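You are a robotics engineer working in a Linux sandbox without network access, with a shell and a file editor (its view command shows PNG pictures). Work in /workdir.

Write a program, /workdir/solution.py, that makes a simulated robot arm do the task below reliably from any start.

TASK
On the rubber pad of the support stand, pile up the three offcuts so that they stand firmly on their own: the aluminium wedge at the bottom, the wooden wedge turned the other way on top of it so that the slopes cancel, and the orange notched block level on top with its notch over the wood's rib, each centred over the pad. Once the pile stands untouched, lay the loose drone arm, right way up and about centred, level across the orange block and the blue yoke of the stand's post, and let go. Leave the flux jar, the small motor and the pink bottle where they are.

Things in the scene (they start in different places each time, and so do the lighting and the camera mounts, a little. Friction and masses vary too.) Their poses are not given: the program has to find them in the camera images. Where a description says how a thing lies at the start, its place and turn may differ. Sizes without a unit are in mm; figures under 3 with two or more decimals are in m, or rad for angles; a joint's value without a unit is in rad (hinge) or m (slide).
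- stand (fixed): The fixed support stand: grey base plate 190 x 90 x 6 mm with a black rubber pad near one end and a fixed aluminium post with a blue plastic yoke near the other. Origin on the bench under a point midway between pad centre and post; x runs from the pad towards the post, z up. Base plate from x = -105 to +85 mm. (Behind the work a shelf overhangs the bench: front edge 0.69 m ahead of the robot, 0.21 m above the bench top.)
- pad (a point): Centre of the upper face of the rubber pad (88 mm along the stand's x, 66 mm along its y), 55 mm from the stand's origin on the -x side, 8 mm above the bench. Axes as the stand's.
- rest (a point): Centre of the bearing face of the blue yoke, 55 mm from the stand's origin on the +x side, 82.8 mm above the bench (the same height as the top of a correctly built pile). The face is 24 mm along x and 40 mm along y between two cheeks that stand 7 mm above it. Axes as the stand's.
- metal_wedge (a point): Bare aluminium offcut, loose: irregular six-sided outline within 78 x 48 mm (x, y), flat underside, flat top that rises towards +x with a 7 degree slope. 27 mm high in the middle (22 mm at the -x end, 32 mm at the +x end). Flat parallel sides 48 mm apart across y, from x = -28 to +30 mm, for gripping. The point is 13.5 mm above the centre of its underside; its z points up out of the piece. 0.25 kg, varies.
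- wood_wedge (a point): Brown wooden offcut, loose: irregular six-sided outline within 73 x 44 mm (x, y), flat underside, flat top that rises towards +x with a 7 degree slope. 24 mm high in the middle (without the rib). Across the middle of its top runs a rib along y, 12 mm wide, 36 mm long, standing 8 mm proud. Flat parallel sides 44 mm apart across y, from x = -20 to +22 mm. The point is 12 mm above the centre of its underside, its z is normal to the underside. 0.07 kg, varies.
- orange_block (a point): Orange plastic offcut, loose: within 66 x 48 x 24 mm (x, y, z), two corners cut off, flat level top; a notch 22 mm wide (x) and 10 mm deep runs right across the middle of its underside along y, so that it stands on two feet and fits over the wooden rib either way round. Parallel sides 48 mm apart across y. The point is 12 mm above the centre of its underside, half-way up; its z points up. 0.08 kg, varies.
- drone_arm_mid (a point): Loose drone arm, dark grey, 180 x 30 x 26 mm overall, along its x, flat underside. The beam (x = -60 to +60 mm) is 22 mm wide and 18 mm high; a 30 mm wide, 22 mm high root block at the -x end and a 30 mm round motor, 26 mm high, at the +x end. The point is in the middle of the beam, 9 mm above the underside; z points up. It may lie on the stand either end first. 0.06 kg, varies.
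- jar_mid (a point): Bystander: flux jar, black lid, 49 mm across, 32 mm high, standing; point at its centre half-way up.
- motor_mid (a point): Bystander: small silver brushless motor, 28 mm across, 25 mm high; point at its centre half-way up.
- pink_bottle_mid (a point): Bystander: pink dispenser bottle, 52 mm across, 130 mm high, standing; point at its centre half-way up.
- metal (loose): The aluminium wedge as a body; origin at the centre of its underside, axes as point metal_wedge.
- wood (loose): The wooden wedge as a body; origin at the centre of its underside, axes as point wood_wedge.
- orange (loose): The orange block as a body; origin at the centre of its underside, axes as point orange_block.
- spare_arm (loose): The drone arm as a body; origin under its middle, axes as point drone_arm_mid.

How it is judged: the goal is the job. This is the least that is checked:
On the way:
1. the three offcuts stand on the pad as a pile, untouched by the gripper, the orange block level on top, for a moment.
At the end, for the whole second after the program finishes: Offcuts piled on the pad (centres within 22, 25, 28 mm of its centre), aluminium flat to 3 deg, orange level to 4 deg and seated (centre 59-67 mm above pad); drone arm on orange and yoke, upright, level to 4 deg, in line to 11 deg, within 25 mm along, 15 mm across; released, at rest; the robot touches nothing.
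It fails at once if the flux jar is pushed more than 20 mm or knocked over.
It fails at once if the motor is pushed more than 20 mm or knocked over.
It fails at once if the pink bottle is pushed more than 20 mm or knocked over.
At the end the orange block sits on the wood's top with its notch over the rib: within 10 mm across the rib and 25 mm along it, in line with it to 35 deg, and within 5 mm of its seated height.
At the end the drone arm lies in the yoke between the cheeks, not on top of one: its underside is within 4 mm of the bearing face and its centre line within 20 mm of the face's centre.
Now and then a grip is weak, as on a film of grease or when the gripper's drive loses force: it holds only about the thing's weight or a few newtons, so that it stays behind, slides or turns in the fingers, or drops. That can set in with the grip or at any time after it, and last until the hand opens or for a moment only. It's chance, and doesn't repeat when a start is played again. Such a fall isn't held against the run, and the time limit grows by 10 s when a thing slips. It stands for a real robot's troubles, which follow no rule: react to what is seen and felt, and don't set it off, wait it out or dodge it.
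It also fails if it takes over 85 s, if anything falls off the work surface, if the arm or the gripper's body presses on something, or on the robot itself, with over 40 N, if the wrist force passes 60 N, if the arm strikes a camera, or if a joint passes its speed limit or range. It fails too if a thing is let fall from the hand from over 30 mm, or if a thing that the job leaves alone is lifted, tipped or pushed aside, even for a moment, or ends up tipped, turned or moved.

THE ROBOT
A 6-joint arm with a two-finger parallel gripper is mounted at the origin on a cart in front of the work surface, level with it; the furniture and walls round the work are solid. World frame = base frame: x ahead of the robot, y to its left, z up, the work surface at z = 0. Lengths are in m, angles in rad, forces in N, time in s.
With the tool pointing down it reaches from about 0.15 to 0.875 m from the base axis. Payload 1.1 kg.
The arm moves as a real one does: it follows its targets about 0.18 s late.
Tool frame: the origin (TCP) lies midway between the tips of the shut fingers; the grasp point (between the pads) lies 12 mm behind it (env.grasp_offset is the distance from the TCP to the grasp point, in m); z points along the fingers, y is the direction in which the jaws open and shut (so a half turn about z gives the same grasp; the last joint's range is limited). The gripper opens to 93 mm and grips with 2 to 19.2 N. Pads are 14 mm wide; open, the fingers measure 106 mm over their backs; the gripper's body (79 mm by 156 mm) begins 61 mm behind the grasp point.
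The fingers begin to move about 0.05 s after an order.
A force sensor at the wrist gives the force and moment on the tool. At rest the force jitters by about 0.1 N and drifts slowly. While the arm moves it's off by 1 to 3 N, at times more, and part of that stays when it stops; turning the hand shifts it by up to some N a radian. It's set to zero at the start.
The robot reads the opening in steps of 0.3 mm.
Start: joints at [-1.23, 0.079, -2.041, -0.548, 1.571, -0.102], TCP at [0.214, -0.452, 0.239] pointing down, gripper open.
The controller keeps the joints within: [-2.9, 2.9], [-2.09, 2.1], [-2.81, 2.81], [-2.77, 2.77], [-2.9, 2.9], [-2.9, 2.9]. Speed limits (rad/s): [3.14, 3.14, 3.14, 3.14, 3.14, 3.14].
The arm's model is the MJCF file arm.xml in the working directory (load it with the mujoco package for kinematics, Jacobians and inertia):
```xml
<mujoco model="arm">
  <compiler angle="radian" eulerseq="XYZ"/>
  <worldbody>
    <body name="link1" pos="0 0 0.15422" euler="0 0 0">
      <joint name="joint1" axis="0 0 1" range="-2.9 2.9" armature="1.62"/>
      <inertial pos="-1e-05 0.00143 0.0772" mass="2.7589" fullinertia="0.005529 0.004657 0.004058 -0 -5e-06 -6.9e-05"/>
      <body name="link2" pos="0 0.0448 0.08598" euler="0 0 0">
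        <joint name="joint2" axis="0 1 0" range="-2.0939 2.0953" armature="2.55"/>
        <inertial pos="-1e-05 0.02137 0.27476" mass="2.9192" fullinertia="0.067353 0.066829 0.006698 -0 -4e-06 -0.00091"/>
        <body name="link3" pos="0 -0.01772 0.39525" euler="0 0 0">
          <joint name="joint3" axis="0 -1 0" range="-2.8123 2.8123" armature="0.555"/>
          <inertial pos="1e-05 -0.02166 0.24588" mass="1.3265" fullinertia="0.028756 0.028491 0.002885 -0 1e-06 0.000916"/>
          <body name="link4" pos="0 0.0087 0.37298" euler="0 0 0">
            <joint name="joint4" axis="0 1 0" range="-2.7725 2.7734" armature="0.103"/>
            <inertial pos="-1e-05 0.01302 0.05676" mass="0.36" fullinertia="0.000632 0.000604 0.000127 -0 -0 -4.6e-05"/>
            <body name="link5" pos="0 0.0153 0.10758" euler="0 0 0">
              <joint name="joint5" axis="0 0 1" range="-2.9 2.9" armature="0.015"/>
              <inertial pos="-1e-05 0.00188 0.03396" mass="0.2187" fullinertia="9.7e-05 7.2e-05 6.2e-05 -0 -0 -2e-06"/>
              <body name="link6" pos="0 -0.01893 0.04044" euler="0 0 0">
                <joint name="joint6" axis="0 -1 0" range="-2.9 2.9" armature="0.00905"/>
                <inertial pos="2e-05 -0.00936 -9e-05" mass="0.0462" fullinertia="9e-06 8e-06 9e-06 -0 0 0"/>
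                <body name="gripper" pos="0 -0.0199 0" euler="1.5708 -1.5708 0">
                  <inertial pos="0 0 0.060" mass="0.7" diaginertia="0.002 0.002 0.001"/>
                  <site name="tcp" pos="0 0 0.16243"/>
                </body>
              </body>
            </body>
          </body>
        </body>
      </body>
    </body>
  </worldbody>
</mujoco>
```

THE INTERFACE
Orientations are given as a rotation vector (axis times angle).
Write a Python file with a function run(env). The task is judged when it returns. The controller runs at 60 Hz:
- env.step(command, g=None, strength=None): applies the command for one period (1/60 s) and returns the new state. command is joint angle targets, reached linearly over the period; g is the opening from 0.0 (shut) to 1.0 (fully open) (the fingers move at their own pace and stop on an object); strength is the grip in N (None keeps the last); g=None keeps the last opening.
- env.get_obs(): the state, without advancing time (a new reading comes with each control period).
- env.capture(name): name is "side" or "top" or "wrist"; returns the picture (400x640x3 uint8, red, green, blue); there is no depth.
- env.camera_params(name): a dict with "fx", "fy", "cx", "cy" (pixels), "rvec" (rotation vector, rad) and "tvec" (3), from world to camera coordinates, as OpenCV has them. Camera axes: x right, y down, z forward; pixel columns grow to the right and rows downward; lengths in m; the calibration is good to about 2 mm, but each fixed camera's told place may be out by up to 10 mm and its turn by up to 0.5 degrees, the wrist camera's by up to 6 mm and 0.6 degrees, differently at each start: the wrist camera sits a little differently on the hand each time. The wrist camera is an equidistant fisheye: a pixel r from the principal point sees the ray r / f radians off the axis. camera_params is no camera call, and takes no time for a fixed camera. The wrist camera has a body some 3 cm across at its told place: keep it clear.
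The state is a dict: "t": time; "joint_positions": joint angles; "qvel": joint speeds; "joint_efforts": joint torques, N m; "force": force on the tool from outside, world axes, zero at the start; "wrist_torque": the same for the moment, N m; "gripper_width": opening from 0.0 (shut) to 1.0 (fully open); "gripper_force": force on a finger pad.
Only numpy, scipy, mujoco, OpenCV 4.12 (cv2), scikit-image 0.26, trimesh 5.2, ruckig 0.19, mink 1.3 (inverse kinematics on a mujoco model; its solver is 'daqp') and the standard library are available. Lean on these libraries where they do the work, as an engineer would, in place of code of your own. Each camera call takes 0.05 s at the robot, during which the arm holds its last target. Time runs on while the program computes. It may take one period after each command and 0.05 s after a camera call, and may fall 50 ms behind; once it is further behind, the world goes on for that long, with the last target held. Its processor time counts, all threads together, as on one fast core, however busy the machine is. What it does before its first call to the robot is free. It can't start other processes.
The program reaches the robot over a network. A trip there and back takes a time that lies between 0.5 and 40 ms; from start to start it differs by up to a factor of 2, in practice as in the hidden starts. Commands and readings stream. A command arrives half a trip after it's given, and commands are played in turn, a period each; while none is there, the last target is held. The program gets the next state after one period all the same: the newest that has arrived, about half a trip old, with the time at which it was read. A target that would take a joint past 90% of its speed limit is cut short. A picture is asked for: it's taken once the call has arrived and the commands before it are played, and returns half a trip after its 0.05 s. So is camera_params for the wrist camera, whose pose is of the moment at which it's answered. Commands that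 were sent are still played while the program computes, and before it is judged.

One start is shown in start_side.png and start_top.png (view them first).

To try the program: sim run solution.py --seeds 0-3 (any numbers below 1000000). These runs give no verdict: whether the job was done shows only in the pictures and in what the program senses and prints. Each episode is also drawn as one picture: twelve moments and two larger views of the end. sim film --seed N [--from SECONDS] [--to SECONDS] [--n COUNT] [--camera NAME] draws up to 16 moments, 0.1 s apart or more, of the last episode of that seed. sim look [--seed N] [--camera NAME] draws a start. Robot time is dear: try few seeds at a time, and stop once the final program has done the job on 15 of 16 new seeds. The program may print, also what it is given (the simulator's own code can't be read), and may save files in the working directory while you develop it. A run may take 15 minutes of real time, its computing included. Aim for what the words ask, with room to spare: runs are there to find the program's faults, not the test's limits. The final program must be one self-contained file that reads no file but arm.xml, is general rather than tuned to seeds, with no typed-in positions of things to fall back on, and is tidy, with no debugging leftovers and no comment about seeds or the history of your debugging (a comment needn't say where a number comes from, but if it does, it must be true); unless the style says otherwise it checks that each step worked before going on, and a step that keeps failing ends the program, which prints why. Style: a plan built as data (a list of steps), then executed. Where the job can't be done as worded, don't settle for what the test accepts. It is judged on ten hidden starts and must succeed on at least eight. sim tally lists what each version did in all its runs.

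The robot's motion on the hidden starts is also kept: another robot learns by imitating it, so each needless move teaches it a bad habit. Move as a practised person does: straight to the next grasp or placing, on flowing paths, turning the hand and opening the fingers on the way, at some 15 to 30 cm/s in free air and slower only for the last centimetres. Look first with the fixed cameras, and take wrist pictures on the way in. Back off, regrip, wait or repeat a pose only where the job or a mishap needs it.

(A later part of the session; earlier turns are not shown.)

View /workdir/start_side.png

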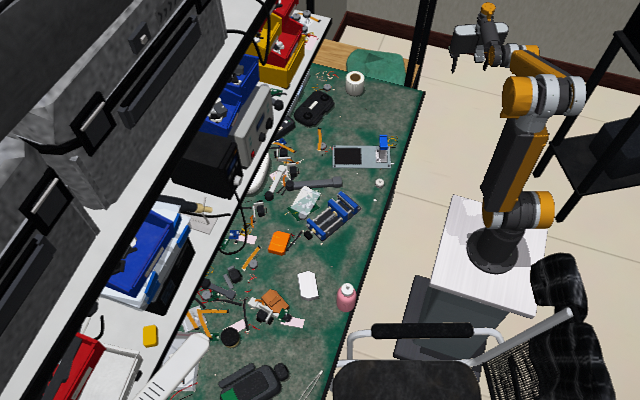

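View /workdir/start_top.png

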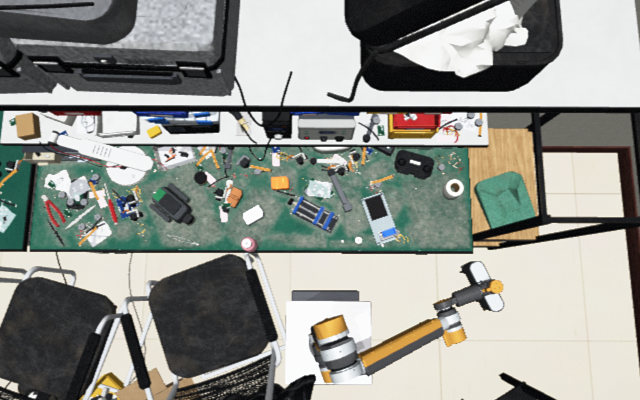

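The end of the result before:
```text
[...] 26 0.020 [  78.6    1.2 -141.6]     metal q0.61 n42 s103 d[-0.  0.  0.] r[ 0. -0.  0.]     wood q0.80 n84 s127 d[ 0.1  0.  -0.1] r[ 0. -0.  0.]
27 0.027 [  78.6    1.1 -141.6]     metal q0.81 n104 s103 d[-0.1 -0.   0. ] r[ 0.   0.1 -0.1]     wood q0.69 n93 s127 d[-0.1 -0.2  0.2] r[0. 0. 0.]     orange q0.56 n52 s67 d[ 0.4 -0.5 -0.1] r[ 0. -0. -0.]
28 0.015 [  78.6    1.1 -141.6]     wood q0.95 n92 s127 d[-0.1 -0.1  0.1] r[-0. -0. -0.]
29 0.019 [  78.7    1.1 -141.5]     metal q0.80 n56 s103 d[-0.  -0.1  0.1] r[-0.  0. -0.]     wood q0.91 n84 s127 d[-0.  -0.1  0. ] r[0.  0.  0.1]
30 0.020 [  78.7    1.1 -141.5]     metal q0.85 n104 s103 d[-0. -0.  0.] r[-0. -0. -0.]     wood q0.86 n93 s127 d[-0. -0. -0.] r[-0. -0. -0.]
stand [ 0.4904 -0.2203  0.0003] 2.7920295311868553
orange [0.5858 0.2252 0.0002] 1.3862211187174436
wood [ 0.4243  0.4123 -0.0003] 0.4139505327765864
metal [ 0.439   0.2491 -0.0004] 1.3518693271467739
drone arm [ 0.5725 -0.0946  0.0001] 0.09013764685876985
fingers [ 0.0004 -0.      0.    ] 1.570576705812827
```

```bash
cd /workdir; python - <<'E'
s=open('dev/p3_track.py').read()
s=s.replace("def fit(self, view, name, T, slack):","def fit(self, view, name, T, slack, reaches=(6, 3, 2)):").replace("for reach in 6, 3, 2:","for reach in reaches:")
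a=s.index("        for _ in range(2):");b=s.index("    def either_way")
s=s[:a]+'''        fit = self.fit(view, "fingers", FINGER_PLANE, np.zeros(6), (16, 10, 6, 3, 2))
        debug(self, view, "fingers", fit, 0)  #DBG
        if fit.quality > 0.5:
            self.accept("fingers", fit)

'''+s[b:]
s=s.replace("np.arange(-8, 9, 2)","np.arange(-10, 11, 2)")
open('dev/p3_track.py','w').write(s)
E
cat > dev/p4_motion.py <<'E'

# ------------------------------------------------------------------ motion

PERIOD = 1 / 60
DOWN = pose(rotvec=np.pi * X)
CRUISE_SPEED, TURN_SPEED, ACCELERATION = 0.29, 1.7, 0.9
CRUISE_HEIGHT = 0.095  # above the clutter on the bench
GRIP = 19.0
WRIST_RANGE = 2.75


def hand_points():
    """Points on the gripper's body, the camera and the wrist, in the tool frame."""
    rim = np.array([(30, -78), (30, 78), (-26, 78), (-56, 25), (-56, -25), (-26, -78), (30, -78)])
    rim = np.concatenate([np.linspace(a, b, int(np.linalg.norm(b - a) / 17), False) for a, b in zip(rim, rim[1:])])
    ring = np.array(disc(0, 1))[::2]
    levels = [(rim, -72), (rim, -158), (ring * 24 + (75, 0), -122), (ring * 24 + (75, 0), -160), (ring * 28, -220)]
    return np.concatenate([np.c_[xy, np.full(len(xy), z)] for xy, z in levels]) * MM


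HAND = hand_points()
FINGERTIPS = np.array([(0, y, z) for y in (-45, -22, 0, 22, 45) for z in (0, -40)]) * MM


def wrist_angle(T):
    """The last joint's angle for a hand pose, from the arm's link offsets."""
    wrist = T[:3, 3] - 0.2013 * T[:3, 2]
    bearing = np.arctan2(wrist[1], wrist[0]) - np.arcsin(0.0511 / np.hypot(*wrist[:2]))
    forearm = np.cross(T[:3, 2], (-np.sin(bearing), np.cos(bearing), 0))
    return np.arctan2(-T[:3, 1] @ forearm, T[:3, 0] @ forearm)


def to_waypoint(T):
    """A hand pose as place, lean and yaw; the yaw is unwrapped the way the last joint can turn."""
    lean = unit(np.cross(-Z, T[:3, 2])) * np.arccos(np.clip(-T[2, 2], -1, 1))
    roughly = np.arctan2(T[1, 3], T[0, 3]) - wrist_angle(T)
    return np.r_[T[:3, 3], lean, roughly + wrap(yaw_of(rot(-lean) @ T[:3, :3]) - roughly)]


def from_waypoint(w):
    return pose(w[:3], w[3:6]) @ pose(rotvec=w[6] * Z) @ DOWN


def sweep(waypoints, points):
    """Tool-frame points at each waypoint."""
    R = Rotation.from_rotvec(waypoints[:, 3:6]).as_matrix() @ Rotation.from_rotvec(waypoints[:, 6:] * Z).as_matrix()
    return apply(DOWN, points) @ R.transpose(0, 2, 1) + waypoints[:, None, :3]


def clearance(points, posts):
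    """Least distance from the points to upright cylinders, given as rows of x, y, radius, height."""
    points = points.reshape(-1, 1, 3)
    aside = np.hypot(points[..., 0] - posts[:, 0], points[..., 1] - posts[:, 1]) - posts[:, 2]
    return np.maximum(aside, points[..., 2] - posts[:, 3]).min()


def shelf_lean(waypoints):
    """How far the hand must lean towards the robot at each waypoint to stay clear of the shelf."""
    p = sweep(waypoints, HAND)
    too_far = np.maximum(p[..., 0] - (SHELF_FRONT - 0.012), 0)
    level_with_shelf = ramp(p[..., 2], SHELF_HEIGHT - 0.038, SHELF_HEIGHT - 0.012)
    return (level_with_shelf * too_far / np.maximum(p[..., 2] - waypoints[:, 2:3], 0.07)).max(1)


class Path:
    """Up, across and down in one curve, turning the hand on the way across.

    The waypoints keep their number and timing when the goal is corrected, so a
    correction can be blended in while the hand moves.
    """

    def __init__(self, start, goal, rise, drop, load, posts, end_speed):
        self.start, self.goal = to_waypoint(start), to_waypoint(goal)
        self.rise, self.drop = rise, drop
        far = np.linalg.norm((self.goal - self.start)[:2]) > 0.06
        for self.height in np.arange(CRUISE_HEIGHT if far else 0, 0.22, 0.02):
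            across = self.shape()[24:-24:2]
            if min(clearance(sweep(across, load), posts), clearance(sweep(across, HAND), posts[:1])) > 0.015:
                break
        self.waypoints = self.wanted = self.shape()
        self.time_it(end_speed)

    def shape(self):
        a, b = self.start[:3], self.goal[:3]
        span = np.linalg.norm((b - a)[:2])
        bend = min(0.03, span / 3)
        a_up, b_up = a + self.rise * Z, b + self.drop * Z
        a_top = np.r_[a[:2], max(self.height, a_up[2] + (bend if self.rise else 0))]
        b_top = np.r_[b[:2], max(self.height, b_up[2] + bend)]
        corner = (b_top - a_top) * min(0.5, 0.13 / (span + 1e-9))
        u = np.linspace(0, 1, 24, False)[:, None]
        line = lambda p, q, n: np.linspace(p, q, n, False)
        curve = lambda p, q, r: (1 - u) ** 2 * p + 2 * u * (1 - u) * q + u ** 2 * r
        place = np.concatenate([line(a, a_up, 16), curve(a_up, a_top, a_top + corner),
                                line(a_top + corner, b_top - corner, 40),
                                curve(b_top - corner, b_top, b_up), line(b_up, b, 16), [b]])
        arc = np.r_[0, np.cumsum(np.linalg.norm(np.diff(place, axis=0), axis=1) + 1e-4)]
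        trim = min(0.03, (arc[-17] - arc[16]) / 5)
        share = ramp(arc, arc[16] + trim / 2, arc[-17] - trim)
        share = gaussian_filter1d((share + ease(share)) / 2, 2, mode="nearest")
        waypoints = np.c_[place, self.start[3:] + np.outer(share, (self.goal - self.start)[3:])]
        lean = gaussian_filter1d(maximum_filter1d(shelf_lean(waypoints), 3), 1.5)
        waypoints[:, 4] -= lean * ramp(np.minimum(arc, arc[-1] - arc), 0, 0.012)
        return waypoints

    def time_it(self, end_speed):
        change = np.diff(self.waypoints, axis=0)
        travel = np.linalg.norm(change[:, :3], axis=1)
        self.to_go = np.r_[np.cumsum(travel[::-1])[::-1], 0]
        # Turning and leaning count as distance, so that one speed limit serves for all.
        change = change * np.r_[1, 1, 1, np.array([2, 2, 2, 1]) * CRUISE_SPEED / TURN_SPEED]
        length = np.maximum(travel, np.linalg.norm(change[:, 3:], axis=1)) + 1e-7
        curvature = np.linalg.norm(np.diff(unit(change), axis=0), axis=1) / (length[1:] + length[:-1] + 0.002) * 2
        speed = np.minimum(CRUISE_SPEED, end_speed + (2.4 + 30 * end_speed) * np.r_[np.cumsum(length[::-1])[::-1], 0])
        speed[1:-1] = np.minimum(speed[1:-1], np.sqrt(1.6 * ACCELERATION / (curvature + 1e-6)))
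        speed[0] = 0
        for k, ds in enumerate(length):
            speed[k + 1] = min(speed[k + 1], np.sqrt(speed[k] ** 2 + 2 * ACCELERATION * ds))
        for k, ds in reversed(list(enumerate(length))):
            speed[k] = min(speed[k], np.sqrt(speed[k + 1] ** 2 + 2 * ACCELERATION * ds))
        self.times = np.r_[0, np.cumsum(2 * length / (speed[1:] + speed[:-1]))]
        self.clock = 0.0

    def aim(self, goal):
        yaw = self.goal[6]
        self.goal = to_waypoint(goal)
        self.goal[6] = yaw + wrap(self.goal[6] - yaw)
        self.wanted = self.shape()

    def advance(self, pace=1.0):
        self.clock += pace * PERIOD
        self.waypoints = self.waypoints + 0.13 * (self.wanted - self.waypoints)
        return from_waypoint(np.array([np.interp(self.clock, self.times, column) for column in self.waypoints.T]))

    @property
    def left(self):
        return np.interp(self.clock, self.times, self.to_go)

    @property
    def done(self):
        return self.clock >= self.times[-1] and abs(self.wanted[-1, :3] - self.waypoints[-1, :3]).max() < 0.3 * MM


class Robot:
    """The arm, the gripper and the wrist camera, commanded by hand pose."""

    def __init__(self, env):
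        self.model = mujoco.MjModel.from_xml_path("arm.xml")
        self.data = mujoco.MjData(self.model)
        self.env = env
        self.state = env.get_obs()
        self.joints = np.array(self.state["joint_positions"])
        self.target = self.hand
        self.jaws = FULL_OPENING
        self.forces = deque([self.state["force"]], 30)

    def forward(self, joints):
        self.data.qpos[:] = joints
        mujoco.mj_kinematics(self.model, self.data)
        T = np.eye(4)
        T[:3, :3], T[:3, 3] = self.data.site_xmat[0].reshape(3, 3), self.data.site_xpos[0]
        return T

    @property
    def hand(self):
        return self.forward(self.state["joint_positions"])

    @property
    def opening(self):
        return self.state["gripper_width"] * FULL_OPENING

    @property
    def force(self):
        return np.mean(list(self.forces)[-3:], 0)

    def step(self, target=None):
        """Spend one period heading for a hand pose, or holding the last one."""
        if target is not None:
            self.target = target
        joints, jacobian = self.joints, np.zeros((6, 6))
        for _ in range(2):
            T = self.forward(joints)
            mujoco.mj_comPos(self.model, self.data)
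            mujoco.mj_jacSite(self.model, self.data, jacobian[:3], jacobian[3:], 0)
            error = np.r_[self.target[:3, 3] - T[:3, 3], rotvec_of(self.target[:3, :3] @ T[:3, :3].T)]
            joints = joints + np.linalg.solve(jacobian.T @ jacobian + 1e-5 * np.eye(6), jacobian.T @ error)
        joints = np.clip(joints, *(self.model.jnt_range + (0.03, -0.03)).T)
        self.joints = self.joints + (joints - self.joints) / max(1, abs(joints - self.joints).max() / (2.4 * PERIOD))
        self.state = self.env.step(self.joints, min(1.0, self.jaws / FULL_OPENING), GRIP)
        self.forces.append(self.state["force"])

    def hold_until(self, condition, seconds):
        for _ in range(round(seconds / PERIOD)):
            if condition():
                return True
            self.step()
        return condition()

    def settle(self, within=0.0015):
        return self.hold_until(lambda: np.linalg.norm((self.hand - self.target)[:3, 3]) < within, 0.7)

    def look(self):
        before = self.state
        image = self.env.capture("wrist")
        after = self.state = self.env.get_obs()
        motion = CubicHermiteSpline(*([before[key], after[key]] for key in ("t", "joint_positions", "qvel")))
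        moment = after["t"] - 0.05
        hand = self.forward(motion(moment))
        onward = inverse(hand) @ self.forward(motion(moment + 0.01))
        return View(image, hand, np.array([onward[:3, 3], rotvec_of(onward[:3, :3])]) / 0.01, self.opening)

E
cat > dev/p5_job.py <<'E'

# --------------------------------------------------------------------- job

def angle_between(A, B):
    return np.arccos(np.clip(((A[:3, :3] * B[:3, :3]).sum() - 1) / 2, -1, 1))


def on_slope(wedge, height, along=0.0):
    """Frame on the sloping top of a wedge."""
    return wedge @ pose(height * Z, -WEDGE * Y) @ pose(along * X)


class Job:
    def __init__(self, env):
        self.env, self.robot = env, Robot(env)
        camera = Camera(env.camera_params("wrist"), fisheye=True)
        self.tracker = Tracker(camera, inverse(self.robot.hand) @ camera.pose)
        self.poses = self.tracker.poses
        self.bottle = self.offset = None
        self.placed = []
        self.backlog = iter(())  # picture work that is done a little at a time while moving

    # ---- what is where

    def survey(self):
        """Find everything with the fixed cameras; the wrist camera's view of the stand shows their offset."""
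        overview = Overview(self.env)
        found = {name: overview.find(name) for name in overview.LOOKS}
        self.tracker.guess("stand", found["stand"])
        view = self.robot.look()
        self.tracker.calibrate(view)
        self.refine(view, "stand")
        self.offset = pose((self.poses["stand"] - found.pop("stand"))[:3, 3] * (1, 1, 0))
        self.bottle = (self.offset @ found.pop("bottle"))[:2, 3]
        for name, T in found.items():
            self.tracker.guess(name, self.offset @ T)

    def refine(self, view, name):
        work = self.tracker.update(view, name)
        try:
            while True:
                next(work)
        except StopIteration as end:
            return end.value

    def glance(self, names):
        """Take a wrist picture; fit `names` at once and the other things in it while moving on."""
        view = self.robot.look()
        note("  look", self.robot.state["t"], view.hand[:3, 3])  #DBG
        fits = {name: self.refine(view, name) for name in names}
        self.backlog = (None for name in SHAPES if name not in names
                        for work in (self.tracker.update(view, name), [None]) for _ in work)
        return fits

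    def posts(self, but):
        """Cylinders round whatever is known to stand on the bench, the bottle first."""
        rows = [(*self.bottle, BOTTLE_RADIUS + 0.008, BOTTLE_HEIGHT), (*apply(self.poses["stand"], 0.055 * X)[:2], 0.028, 0.09)]
        for name in WIDTHS:
            if name != but:
                corners = apply(self.poses[name], np.concatenate([part.corners for part in SHAPES[name]]))
                xs = (-0.06, 0, 0.06) if name == "drone arm" else (0,)
                rows += [(*apply(self.poses[name], x * X)[:2], 0.04, corners[:, 2].max()) for x in xs]
        return np.array(rows)

    # ---- choosing hand poses

    def seats(self, name):
        """The poses in which a thing may end up, each with a cost."""
        stand, ways = self.poses["stand"], (np.eye(4), HALF_TURN)
        if name == "metal":
            return [(stand @ pose(PAD_CENTRE, skew * Z) @ way, 12 * abs(skew))
                    for way in ways for skew in (0, -0.22, 0.22, -0.44, 0.44)]
        if name == "wood":
            return [(on_slope(self.poses["metal"], 0.027, 0.0015) @ HALF_TURN, 0)]
        base = on_slope(self.poses["wood"], 0.024) if name == "orange" else stand @ pose(REST_HEIGHT * Z)
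        return [(base @ way, 0) for way in ways]

    def grips(self, name):
        """Hand poses across the thing's parallel sides, in its own frame, each with a cost."""
        offset = self.env.grasp_offset
        height = offset + (0.003 if name == "drone arm" else 0.005)
        return [(pose(height * Z, turn * Z) @ pose(rotvec=tilt * Y) @ DOWN @ pose(offset * Z), 6 * abs(tilt))
                for turn in (0, np.pi) for tilt in (0, -0.2, 0.2, -0.4, 0.4, -0.6, 0.6)]

    def awkwardness(self, T):
        """Cost of a hand pose for being near the wrist's limit, the bottle or the shelf."""
        at = to_waypoint(T)[None]
        lean_there, lean_above = shelf_lean(np.r_[at, at + np.r_[0.06 * Z, 0, 0, 0, 0]])
        gap = clearance(apply(T, HAND), np.array([(*self.bottle, BOTTLE_RADIUS, BOTTLE_HEIGHT)]))
        over = max(0, abs(wrist_angle(T)) - WRIST_RANGE)
        return (over > 0) * 8 + 150 * over + 700 * max(0, 0.02 - gap) + 200 * lean_there + 5 * lean_above

    def turn_cost(self, A, B):
        return abs(wrist_angle(A) - wrist_angle(B))

    def best_grasp(self, name):
        """The grasp that is easiest to reach and to put down again."""
        thing, best, least = self.poses[name], None, np.inf
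        for grip, cost in sorted(self.grips(name), key=lambda option: option[1]):
            T = thing @ grip
            cost += self.turn_cost(self.robot.target, T)
            if cost < least:
                cost += self.awkwardness(T)
            if cost < least:
                cost += self.best_release(name, T, grip)[1]
            if cost < least:
                best, least = T, cost
        note("  grasp cost", least, to_waypoint(best), "awk", float(self.awkwardness(best)))  #DBG
        return best

    def best_release(self, name, start, grip):
        best, least = None, np.inf
        for seat, cost in sorted(self.seats(name), key=lambda option: option[1]):
            if cost < least:
                T = seat @ grip
                cost += self.turn_cost(start, T) + self.awkwardness(T) + (self.wood_cost(seat, T) if name == "metal" else 0)
                if cost < least:
                    best, least = T, cost
        return best, least

    def wood_cost(self, metal, hand):
        """The way the metal lies fixes the way the wood must be turned; this is what that will cost."""
        costs = []
        for wood in [self.poses["wood"]] + [self.poses["wood"] @ HALF_TURN] * bool(self.tracker.sureness["wood"] < 10):
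            options = [(wood @ way @ DOWN, metal @ HALF_TURN @ way @ DOWN) for way in (np.eye(4), HALF_TURN)]
            angles = [np.array([wrist_angle(T) for T in (hand, *option)]) for option in options]
            costs.append(min(abs(np.diff(a)).sum() + 20 * (abs(a[1:]).max() > WRIST_RANGE) for a in angles))
        return max(costs)

    # ---- moving

    def travel(self, path, options, watch, marks, stop_at=0.0):
        """Follow a path, taking pictures at the `marks` (distances left) and steering to the nearest option.

        Returns False, at rest, if the pictures leave no option near the goal.
        """
        robot = self.robot
        marks = [mark for mark in marks if mark < path.left - 0.02]
        while path.left > stop_at if stop_at else not path.done:
            if marks and path.left < marks[0]:
                marks = [mark for mark in marks if mark < path.left - 0.03]
                self.glance(watch)
                if not self.steer(path, options):
                    self.brake(path)
                    return False
            else:
                next(self.backlog, None)
            robot.step(path.advance())
            self.feel(path)
        return True

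    def steer(self, path, options):
        aim = from_waypoint(path.goal)
        goal = min(options(), key=lambda T: angle_between(T, aim))
        if angle_between(goal, aim) > 0.7 or abs(wrist_angle(goal)) > WRIST_RANGE + 0.11:
            return False
        path.aim(goal)
        return True

    def brake(self, path):
        for pace in np.linspace(1, 0, 12):
            self.robot.step(path.advance(pace))
        self.robot.settle()

    def feel(self, path):
        robot, held = self.robot, self.tracker.held
        if held and robot.opening < WIDTHS[held] - 0.006:
            self.brake(path)
            raise Mishap(f"the {held} slipped out of the fingers")
        if np.linalg.norm(robot.force) > 14:
            robot.step(pose(0.004 * unit(robot.force)) @ robot.hand)
            robot.settle()
            raise Mishap("the hand bumped into something")

    def touch_down(self, path):
        """Lower the held thing until it bears; returns how far above the expected height that was."""
        robot = self.robot
        unloaded = np.median(robot.forces, 0)[2]
        while robot.force[2] - unloaded < 2.0:
            above = robot.hand[2, 3] - path.goal[2]
            if above < -0.005:
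                break
            unloaded += 0.03 * (robot.force[2] - unloaded)
            robot.step(pose(-0.01 * PERIOD * Z) @ robot.target if path.done else path.advance())
            self.feel(path)
        robot.step(pose((robot.hand - robot.target)[2, 3] * Z) @ robot.target)
        return robot.hand[2, 3] - path.goal[2]

    # ---- steps

    def pick(self, name):
        robot, tracker = self.robot, self.tracker
        options = lambda: [self.poses[name] @ grip for grip, _ in self.grips(name)]
        for _ in range(3):
            rise = 0.035 if robot.target[2, 3] < 0.1 else 0
            path = Path(robot.target, self.best_grasp(name), rise, 0.045, FINGERTIPS, self.posts(name), 0.035)
            note("  path", path.height, path.times[-1], path.left)  #DBG
            self.travel(path, options, [], [], path.left - rise - 0.04)
            robot.jaws = WIDTHS[name] + 0.022
            if self.travel(path, options, [name], (0.55, 0.28, 0.15, 0.07), 0.045):
                if tracker.quality[name]:
                    break
                self.brake(path)
                self.glance([name])
        else:
            raise Mishap(f"the wrist camera does not show the {name} where it was expected")
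        self.travel(path, options, [], [])
        robot.settle(0.005)
        robot.jaws = 0
        robot.hold_until(lambda: robot.state["gripper_force"] > 0.7 * GRIP, 0.8)
        note("  gripped", robot.state["t"], robot.opening * 1e3, robot.state["gripper_force"])  #DBG
        if abs(robot.opening - WIDTHS[name]) > 0.004:
            raise Mishap(f"the fingers did not close on the sides of the {name}")
        # The jaws have squared and centred it.
        T = inverse(robot.hand) @ self.poses[name]
        note("  in hand", T[:3, 3] * 1e3)  #DBG
        T[:3, :3] = rot(np.cross(T[:3, 1], Y) * np.sign(T[1, 1])) @ T[:3, :3]
        T[1, 3] = 0
        self.backlog = iter(())
        tracker.put(name, T, GRIPPED)
        tracker.held = name

    def place(self, name):
        robot, tracker = self.robot, self.tracker
        options = lambda: [seat @ inverse(self.poses[name]) for seat, _ in self.seats(name)]
        for _ in range(3):
            goal, cost = self.best_release(name, robot.target, inverse(self.poses[name]))
            load = apply(self.poses[name], np.concatenate([part.samples[::8, 0] for part in SHAPES[name]]))
            path = Path(robot.target, goal, max(0, 0.05 - robot.target[2, 3]), 0.025, np.r_[load, FINGERTIPS], self.posts(name), 0.01)
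            note("  path", path.height, path.times[-1], path.left, "cost", cost, path.goal)  #DBG
            if self.travel(path, options, [name, "stand", *self.placed], (path.left - 0.11, 0.14, 0.04), 0.015):
                break
        else:
            raise Mishap(f"found no way to turn the {name} into its place")
        early = self.touch_down(path)
        note("  touch", robot.state["t"], early * 1e3)  #DBG
        if abs(early) > 0.0035:
            raise Mishap(f"the {name} did not come to bear at the expected height")
        robot.jaws = WIDTHS[name] + 0.022
        tracker.put(name, robot.hand @ self.poses[name], SEATED)
        tracker.held = None
        robot.hold_until(lambda: robot.opening > WIDTHS[name] + 0.01, 1.0)
        self.placed.append(name)
        self.glance(self.placed[::-1])
        note("  seat error", min(((inverse(s) @ self.poses[name]) for s, _ in self.seats(name)), key=lambda T: -T[0, 0])[:3, 3] * 1e3, "on stand", (inverse(self.poses["stand"]) @ self.poses[name])[:3, 3] * 1e3, "tilt", np.degrees(np.arccos(self.poses[name][2, 2])))  #DBG

    def withdraw(self):
        start = self.robot.target
        self.travel(Path(start, pose(0.06 * Z) @ start, 0, 0, FINGERTIPS, self.posts(None)[:1], 0.03), None, [], [])
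        self.robot.settle()
        self.glance(self.placed)


def run(env):
    job = Job(env)
    job.survey()
    for name in WIDTHS:
        note("pick", name, job.robot.state["t"])
        job.pick(name)
        note("place", name, job.robot.state["t"])
        job.place(name)
    job.withdraw()
E
cat > dev/harness.py <<'E'

_run = run
OVERLAY = False
class _Env:
    def __init__(s, e): s.e = e; s.grasp_offset = e.grasp_offset; s.log = []; s.pics = []
    def get_obs(s): return s.e.get_obs()
    def camera_params(s, n): return s.e.camera_params(n)
    def capture(s, n):
        im = s.e.capture(n); s.pics.append((n, len(s.log), im)); return im
    def step(s, q, g=None, strength=None):
        g, strength = FAULT(s, g, strength)
        o = s.e.step(q, g, strength); s.log.append((np.array(q), g, o)); return o
def FAULT(s, g, strength): return g, strength
_RAW = []
def debug(tr, view, name, fit, sure):
    import copy
    t = copy.copy(tr); t.poses = dict(tr.poses); t.camera = copy.copy(tr.camera); t.cov = tr.cov.copy(); t.quality = dict(tr.quality); t.sureness = dict(tr.sureness)
    _RAW.append((t, view, name, fit, sure)); NOTES.append(len(_RAW) - 1)
def run(env):
    import pickle, traceback
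    global OVERLAY
    e = _Env(env); _RAW.clear(); NOTES.clear(); DEBUG.clear()
    try: _run(e); ok = True
    except Exception: print(traceback.format_exc()[-700:]); ok = False
    key = int(e.pics[0][2].astype(np.int64).sum()) % 10000000
    try: end = {n: (env.capture(n), env.camera_params(n)) for n in ('top', 'side', 'wrist')}
    except Exception: end = {}
    raw = {}
    recs = [({**t.__dict__, 'camera': t.camera.__dict__}, raw.setdefault(id(v), dict(rgb=v.rgb.round().astype('u1'), hand=v.hand, twist=v.twist, opening=v.opening)) if id(v) not in raw else raw[id(v)], n, tuple(f), s) for t, v, n, f, s in _RAW]
    pickle.dump(dict(log=e.log, pics=e.pics, end=end, recs=recs, notes=list(NOTES)), open(f'data/tmp_{key}.pkl', 'wb'))
    print(f'data/tmp_{key}.pkl')
E
cat > dev/build.sh <<'E'
cd /workdir/dev
cat p0_head.py p1_geom.py p2_shapes.py p3_track.py p4_motion.py p5_job.py > all.py
grep -v '#DBG' all.py > ../solution.py
cat all.py dbg.py > lib.py
cat all.py dbg.py harness.py $FAULT > test.py
E
cat > dev/go.sh <<'E'
cd /workdir; sh dev/build.sh; sim run dev/test.py --seeds $1 > dev/log.txt; grep -v 'data/tmp\|printed:' dev/log.txt
python - <<'P'
import re,os
for blk in re.split(r'(?m)^(?=seed \d+:)',open('dev/log.txt').read()):
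    m=re.match(r'seed (\d+):.*?(data/tmp_\d+.pkl)',blk,re.S)
    if m: os.rename(m[2],f'data/run_{m[1]}.pkl')
P
E
cat > dev/show.py <<'E'
import sys,pickle;sys.path.insert(0,'dev')
import lib;from lib import *
def load(s):
    d=pickle.load(open(f'data/run_{s}.pkl','rb'));vs={};out=[]
    for t,v,n,f,su in d['recs']:
        tr=Tracker.__new__(Tracker);tr.__dict__.update(t);tr.camera=Camera.__new__(Camera);tr.camera.__dict__.update(t['camera'])
        if id(v) not in vs:
            w=View.__new__(View);w.__dict__.update(v);w.rgb=np.float32(w.rgb);w.log=np.log(w.rgb+10);vs[id(v)]=w
        out.append((tr,vs[id(v)],n,Fit(*f),su))
    d['recs']=out;d['views']=list(vs.values());return d
if __name__=='__main__':
    d=load(sys.argv[1])
    for n in d['notes']:
        if isinstance(n,int):debug(*d['recs'][n]);print(NOTES[-1],'v%d'%d['views'].index(d['recs'][n][1]))
        else:print(n)
    if len(sys.argv)>2:sheet('pics/o.png',list(eval(sys.argv[2])))
E
sh dev/go.sh 16; python dev/show.py 16 'range(3,33,2)'
```

```text
seed 16: ran (32.4 s, 0.53 s of it while the program computed)
  peaks (forces smoothed over 0.04 s; joint_speed as a share of its limit): {'wrist_N': 11.23, 'joint_speed': 0.5}
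seed 16 drawn, picture: /workdir/pics/film_28_16.png
1 run
    finger q0.76 n148 s0 d[-0. -0. -0.] r[ 0.  0. -0.] v0
    stand q0.84 n147 s0 d[ 5.7 -5.5  0. ] r[-0.  -0.  -0.1] v0
pick metal 0.425
  grasp cost 9.522 [ 0.438  0.247  0.005 -0.    -0.     0.     1.309] awk 0.0
  path 0.115 3.368 0.826
  look 1.792 [ 0.284 -0.237  0.2  ]
    stand q0.89 n98 s0 d[-0.7  0.1 -0.1] r[ 0.   0.  -0.1] v1
  look 2.792 [0.364 0.016 0.156]
    stand q0.81 n167 s0 d[ 0.5 -0.4  0. ] r[-0.  -0.   0.2] v2
    drone  q0.73 n114 s7 d[-1.9  2.9  0. ] r[0.  0.  0.3] v2
  look 3.317 [0.405 0.141 0.134]
    metal q0.87 n100 s4 d[ 5.6  0.7 -0.4] r[-0.  -0.   2.6] v3
  look 3.667 [0.428 0.216 0.106]
    metal q0.91 n107 s40 d[-4.  -0.6 -0.3] r[ 0.  -0.   0.1] v4
    orange q0.68 n95 s7 d[1.8 1.  0.1] r[-0.  -0.  -0.2] v4
  gripped 4.55 47.797 14.63
  in hand [-0.409  0.265  5.943]
place metal 4.55
  path 0.095 3.2 0.614 cost 8.771 [ 0.543 -0.239  0.014  0.    -0.     0.     0.09 ]
  look 5.2 [0.443 0.237 0.067]
    metal q0.83 n56 s57 d[-0.2 -0.1  0.4] r[0.  0.1 0. ] v5
    orange q0.68 n95 s10 d[-0.4 -0.2  0. ] r[ 0. -0. -0.] v5
  look 6.525 [ 0.516 -0.107  0.096]
    metal q0.87 n56 s77 d[-0. -0.  0.] r[0.  0.2 0. ] v6
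    stand q0.83 n97 s0 d[0.2 0.4 0.2] r[ 0. -0. -0.] v6
    drone  q0.68 n76 s6 d[ 0.2 -0.6 -0. ] r[-0.  -0.   0.2] v6
  look 7.058 [ 0.539 -0.22   0.072]
    metal q0.88 n56 s100 d[-0.  -0.   0.1] r[0.  0.1 0. ] v7
    stand q0.88 n59 s0 d[ 0.1 -0.   0. ] r[-0. -0.  0.] v7
    drone  q0.67 n110 s25 d[ 0.2  1.2 -0.1] r[ 0.  -0.  -0.4] v7
  touch 8.258 -0.664
  look 8.483 [ 0.544 -0.24   0.013]
    metal q0.69 n64 s117 d[-0.1 -0.1 -0. ] r[-0.  0. -0.] v8
  seat error [ 0.046 -0.136 -0.678] on stand [-55.099   0.104   7.322] tilt 0.051
pick wood 8.483
  grasp cost 3.121 [ 0.422  0.411  0.005 -0.    -0.     0.     0.436] awk 0.0
  path 0.095 3.231 0.78
    stand q0.74 n47 s0 d[0.2 0.1 0. ] r[ 0. -0. -0.] v8
    drone  q0.52 n83 s25 d[ 0.3  1.4 -0. ] r[-0.   0.  -0.7] v8
  look 9.533 [ 0.521 -0.114  0.095]
    stand q0.71 n87 s0 d[ 0.  -0.   0.1] r[-0.  0.  0.] v9
    metal q0.67 n104 s117 d[ 0.2 -0.  -0.1] r[ 0.  -0.  -0.2] v9
    drone  q0.68 n121 s44 d[-0.5 -1.   0.1] r[0.  0.  0.7] v9
  look 10.533 [0.472 0.153 0.097]
    wood q0.77 n94 s28 d[ 2.2  2.5 -0.1] r[-0.   0.  -2.2] v10
    stand q0.83 n93 s0 d[-0. -0.  0.] r[-0.  -0.   0.1] v10
    orange q0.79 n78 s17 d[0.3 0.6 0. ] r[ 0.  -0.  -0.2] v10
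    drone  q0.80 n111 s64 d[ 0.  -1.5  0.1] r[0.  0.  0.3] v10
  look 11.058 [0.448 0.286 0.097]
    wood q0.79 n91 s60 d[ 0.3  0.8 -0.2] r[-0.  -0.   0.6] v11
    orange q0.79 n95 s22 d[1.2 0.4 0. ] r[ 0.  -0.  -0.2] v11
  look 11.392 [0.435 0.362 0.09 ]
    wood q0.78 n86 s81 d[-0.  -2.4  0.1] r[0.  0.  0.4] v12
    orange q0.49 n95 s28 d[-1.3 -0.5  0.1] r[-0.   0.   0.2] v12
  gripped 12.292 43.889 14.784
  in hand [-0.187 -0.217  5.91 ]
place wood 12.292
  path 0.095 3.806 0.763 cost 2.263 [ 0.543 -0.24   0.041  0.01  -0.122  0.    -3.055]
  look 12.942 [0.426 0.403 0.068]
    wood q0.68 n50 s97 d[-0.1 -0.1  0.1] r[0.  0.1 0.1] v13
    orange q0.46 n95 s31 d[-0.7 -0.3  0. ] r[-0.  -0.   0.1] v13
  look 14.883 [ 0.518 -0.093  0.097]
    wood q0.87 n50 s122 d[-0.3 -0.   0.4] r[-0.   0.   0.1] v14
    stand q0.78 n108 s0 d[ 0.4  0.  -0.1] r[-0.  -0.1  0. ] v14
    metal q0.63 n104 s117 d[ 0.2 -0.2 -0. ] r[-0.  -0.   0.1] v14
    drone  q0.71 n37 s76 d[-0.2  0.   0. ] r[-0.   0.  -0.4] v14
  look 15.4 [ 0.538 -0.207  0.088]
    wood q0.61 n49 s122 d[ 0.1 -0.   0.1] r[-0. -0.  0.] v15
    stand q0.94 n123 s0 d[ 0.1 -0.1  0. ] r[-0. -0. -0.] v15
    metal q0.69 n63 s117 d[0.3 0.2 0.1] r[ 0.   0.  -0.1] v15
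    drone  q0.80 n78 s94 d[ 0.1  1.5 -0.1] r[ 0.  -0.   0.5] v15
  touch 16.467 1.053
  look 16.692 [ 0.544 -0.24   0.041]
    wood q0.92 n59 s122 d[0.  0.2 0.2] r[-0.1  0.   0.1] v16
  seat error [-0.307  0.235  1.252] on stand [-57.585  -0.6    35.675] tilt 7.129
pick orange 16.692
  grasp cost 1.014 [ 0.585  0.225  0.005  0.     0.    -0.    -1.75 ] awk 0.0
  path 0.095 2.598 0.576
    stand q0.91 n102 s0 d[ 0.  -0.   0.1] r[0. 0. 0.] v16
    drone  q0.73 n62 s106 d[ 0.3  1.4 -0.1] r[-0. -0. -0.] v16
  look 18.025 [ 0.563 -0.036  0.102]
    stand q0.75 n50 s0 d[ 0. -0. -0.] r[ 0. -0.  0.] v17
    metal q0.80 n42 s117 d[ 0.  -0.1  0.1] r[-0.  0. -0.] v17
    wood q0.81 n63 s122 d[-0.   0.1 -0. ] r[-0. -0. -0.] v17
    drone  q0.65 n110 s106 d[ 0.  -0.7  0.3] r[-0.   0.1  0.3] v17
  look 18.558 [0.575 0.096 0.1  ]
    drone  q0.57 n43 s106 d[-0.  -0.5  0.2] r[-0.  -0.  -0.1] v18
  look 18.9 [0.583 0.174 0.091]
    orange q0.90 n61 s39 d[2.5 1.  0.3] r[-0.   0.  -0.3] v19
  gripped 19.783 47.797 15.487
  in hand [-0.161  0.233  5.938]
place orange 19.783
  path 0.095 3.069 0.57 cost 0.505 [ 0.542 -0.24   0.066  0.001 -0.002  0.    -3.052]
  look 20.417 [0.584 0.218 0.066]
    orange q0.89 n49 s44 d[-1.9 -0.   0.4] r[-0.  0. -0.] v20
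  look 21.617 [ 0.557 -0.089  0.111]
    orange q0.92 n49 s51 d[-0.1 -0.   0.2] r[-0. -0. -0.] v21
    stand q0.75 n88 s0 d[ 0. -0.  0.] r[-0. -0. -0.] v21
    metal q0.61 n62 s117 d[ 0. -0.  0.] r[-0. -0.  0.] v21
    wood q0.89 n91 s122 d[ 0.   0.1 -0.2] r[ 0. -0. -0.] v21
    drone  q0.71 n56 s106 d[-0.1 -0.2  0.1] r[-0.  0. -0.] v21
  look 22.158 [ 0.546 -0.209  0.11 ]
    orange q0.87 n49 s55 d[0.  0.  0.1] r[-0. -0.  0.] v22
    stand q0.89 n119 s0 d[ 0. -0. -0.] r[-0.  0.  0.] v22
    metal q0.67 n39 s117 d[0.1 0.1 0. ] r[ 0.  0. -0.] v22
    wood q0.87 n53 s122 d[ 0.1 -0.1  0. ] r[-0.  -0.1 -0. ] v22
    drone  q0.80 n84 s106 d[-0.1 -0.1 -0. ] r[ 0.  0. -0.] v22
  touch 23.275 0.549
  look 23.492 [ 0.544 -0.24   0.065]
    orange q0.89 n59 s60 d[-0.1 -0.1  0.1] r[ 0. -0. -0.] v23
    metal q0.66 n37 s117 d[0.1 0.1 0.1] r[-0.   0.  -0.1] v23
  seat error [ 0.264 -0.274  0.719] on stand [-55.45    0.937  59.855] tilt 0.095
pick drone arm 23.492
  grasp cost 3.08 [ 0.573 -0.093  0.003 -0.001  0.001  0.     0.099] awk 0.0
  path 0.095 2.943 0.273
    stand q0.90 n110 s0 d[-0. -0. -0.] r[0. 0. 0.] v23
    drone  q0.73 n69 s106 d[-0.   0.2  0. ] r[ 0. -0.  0.] v23
  look 25.0 [ 0.558 -0.169  0.115]
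    drone  q0.83 n42 s106 d[-0.1 -0.   0.1] r[ 0. -0.  0.] v24
    stand q0.84 n140 s0 d[-0.  0. -0.] r[0. 0. 0.] v24
    orange q0.97 n79 s67 d[ 0.7 -0.1 -0. ] r[ 0.  -0.   0.7] v24
  look 25.967 [ 0.57  -0.113  0.089]
    drone  q0.86 n86 s106 d[-0.1 -0.5  0.1] r[-0.   0.  -0.1] v25
    stand q0.70 n69 s0 d[-0. -0.  0.] r[ 0. -0. -0.] v25
    metal q0.72 n67 s117 d[-0. -0.  0.] r[-0. -0.  0.] v25
    wood q0.71 n47 s122 d[0.1 0.1 0.1] r[ 0.  0. -0.] v25
    orange q0.56 n63 s69 d[-1.1  0.3 -0. ] r[0.  0.  0.1] v25
  gripped 26.867 21.945 15.877
  in hand [ 0.184 -0.149  3.819]
place drone arm 26.867
  path 0.095 2.216 0.267 cost 0.179 [ 0.49  -0.221  0.087  0.002  0.001 -0.    -0.349]
  look 27.483 [ 0.57  -0.098  0.066]
    drone  q0.66 n38 s106 d[-0.5 -0.3 -0.1] r[ 0.   0.  -0.2] v26
    stand q0.83 n55 s0 d[-0.  0.  0.] r[ 0.  0. -0.] v26
    metal q0.76 n49 s117 d[ 0. -0.  0.] r[-0. -0.  0.] v26
    orange q0.64 n35 s68 d[-0.4 -0.1 -0. ] r[0.  0.  0.8] v26
  look 28.325 [ 0.506 -0.197  0.128]
    drone  q0.56 n38 s106 d[ 0.  -0.1 -0.1] r[-0.   0.   0.1] v27
    stand q0.90 n42 s0 d[-0. -0. -0.] r[-0.  0. -0.] v27
    orange q0.95 n59 s73 d[ 0.7  0.2 -0.2] r[ 0.   0.1 -1.7] v27
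  touch 29.458 -0.002
  look 29.675 [ 0.491 -0.221  0.087]
    drone  q0.36 n46 s106 d[1.1 0.1 0.1] r[-0.  -0.   0.5] v28
    orange q0.92 n53 s79 d[0.1 0.2 0.1] r[ 0.  -0.   0.1] v28
  seat error [ 0.177 -0.01   0.001] on stand [-0.177  0.01  82.801] tilt 0.078
    stand q0.83 n70 s0 d[-0. -0. -0.] r[-0.  0. -0.] v28
  look 30.708 [ 0.491 -0.221  0.146]
    orange q0.86 n59 s84 d[0.1 0.  0.1] r[ 0.  -0.  -0.2] v29
    drone  q0.31 n67 s106 d[0.2 0.1 0. ] r[-0.  -0.   0.4] v29
```

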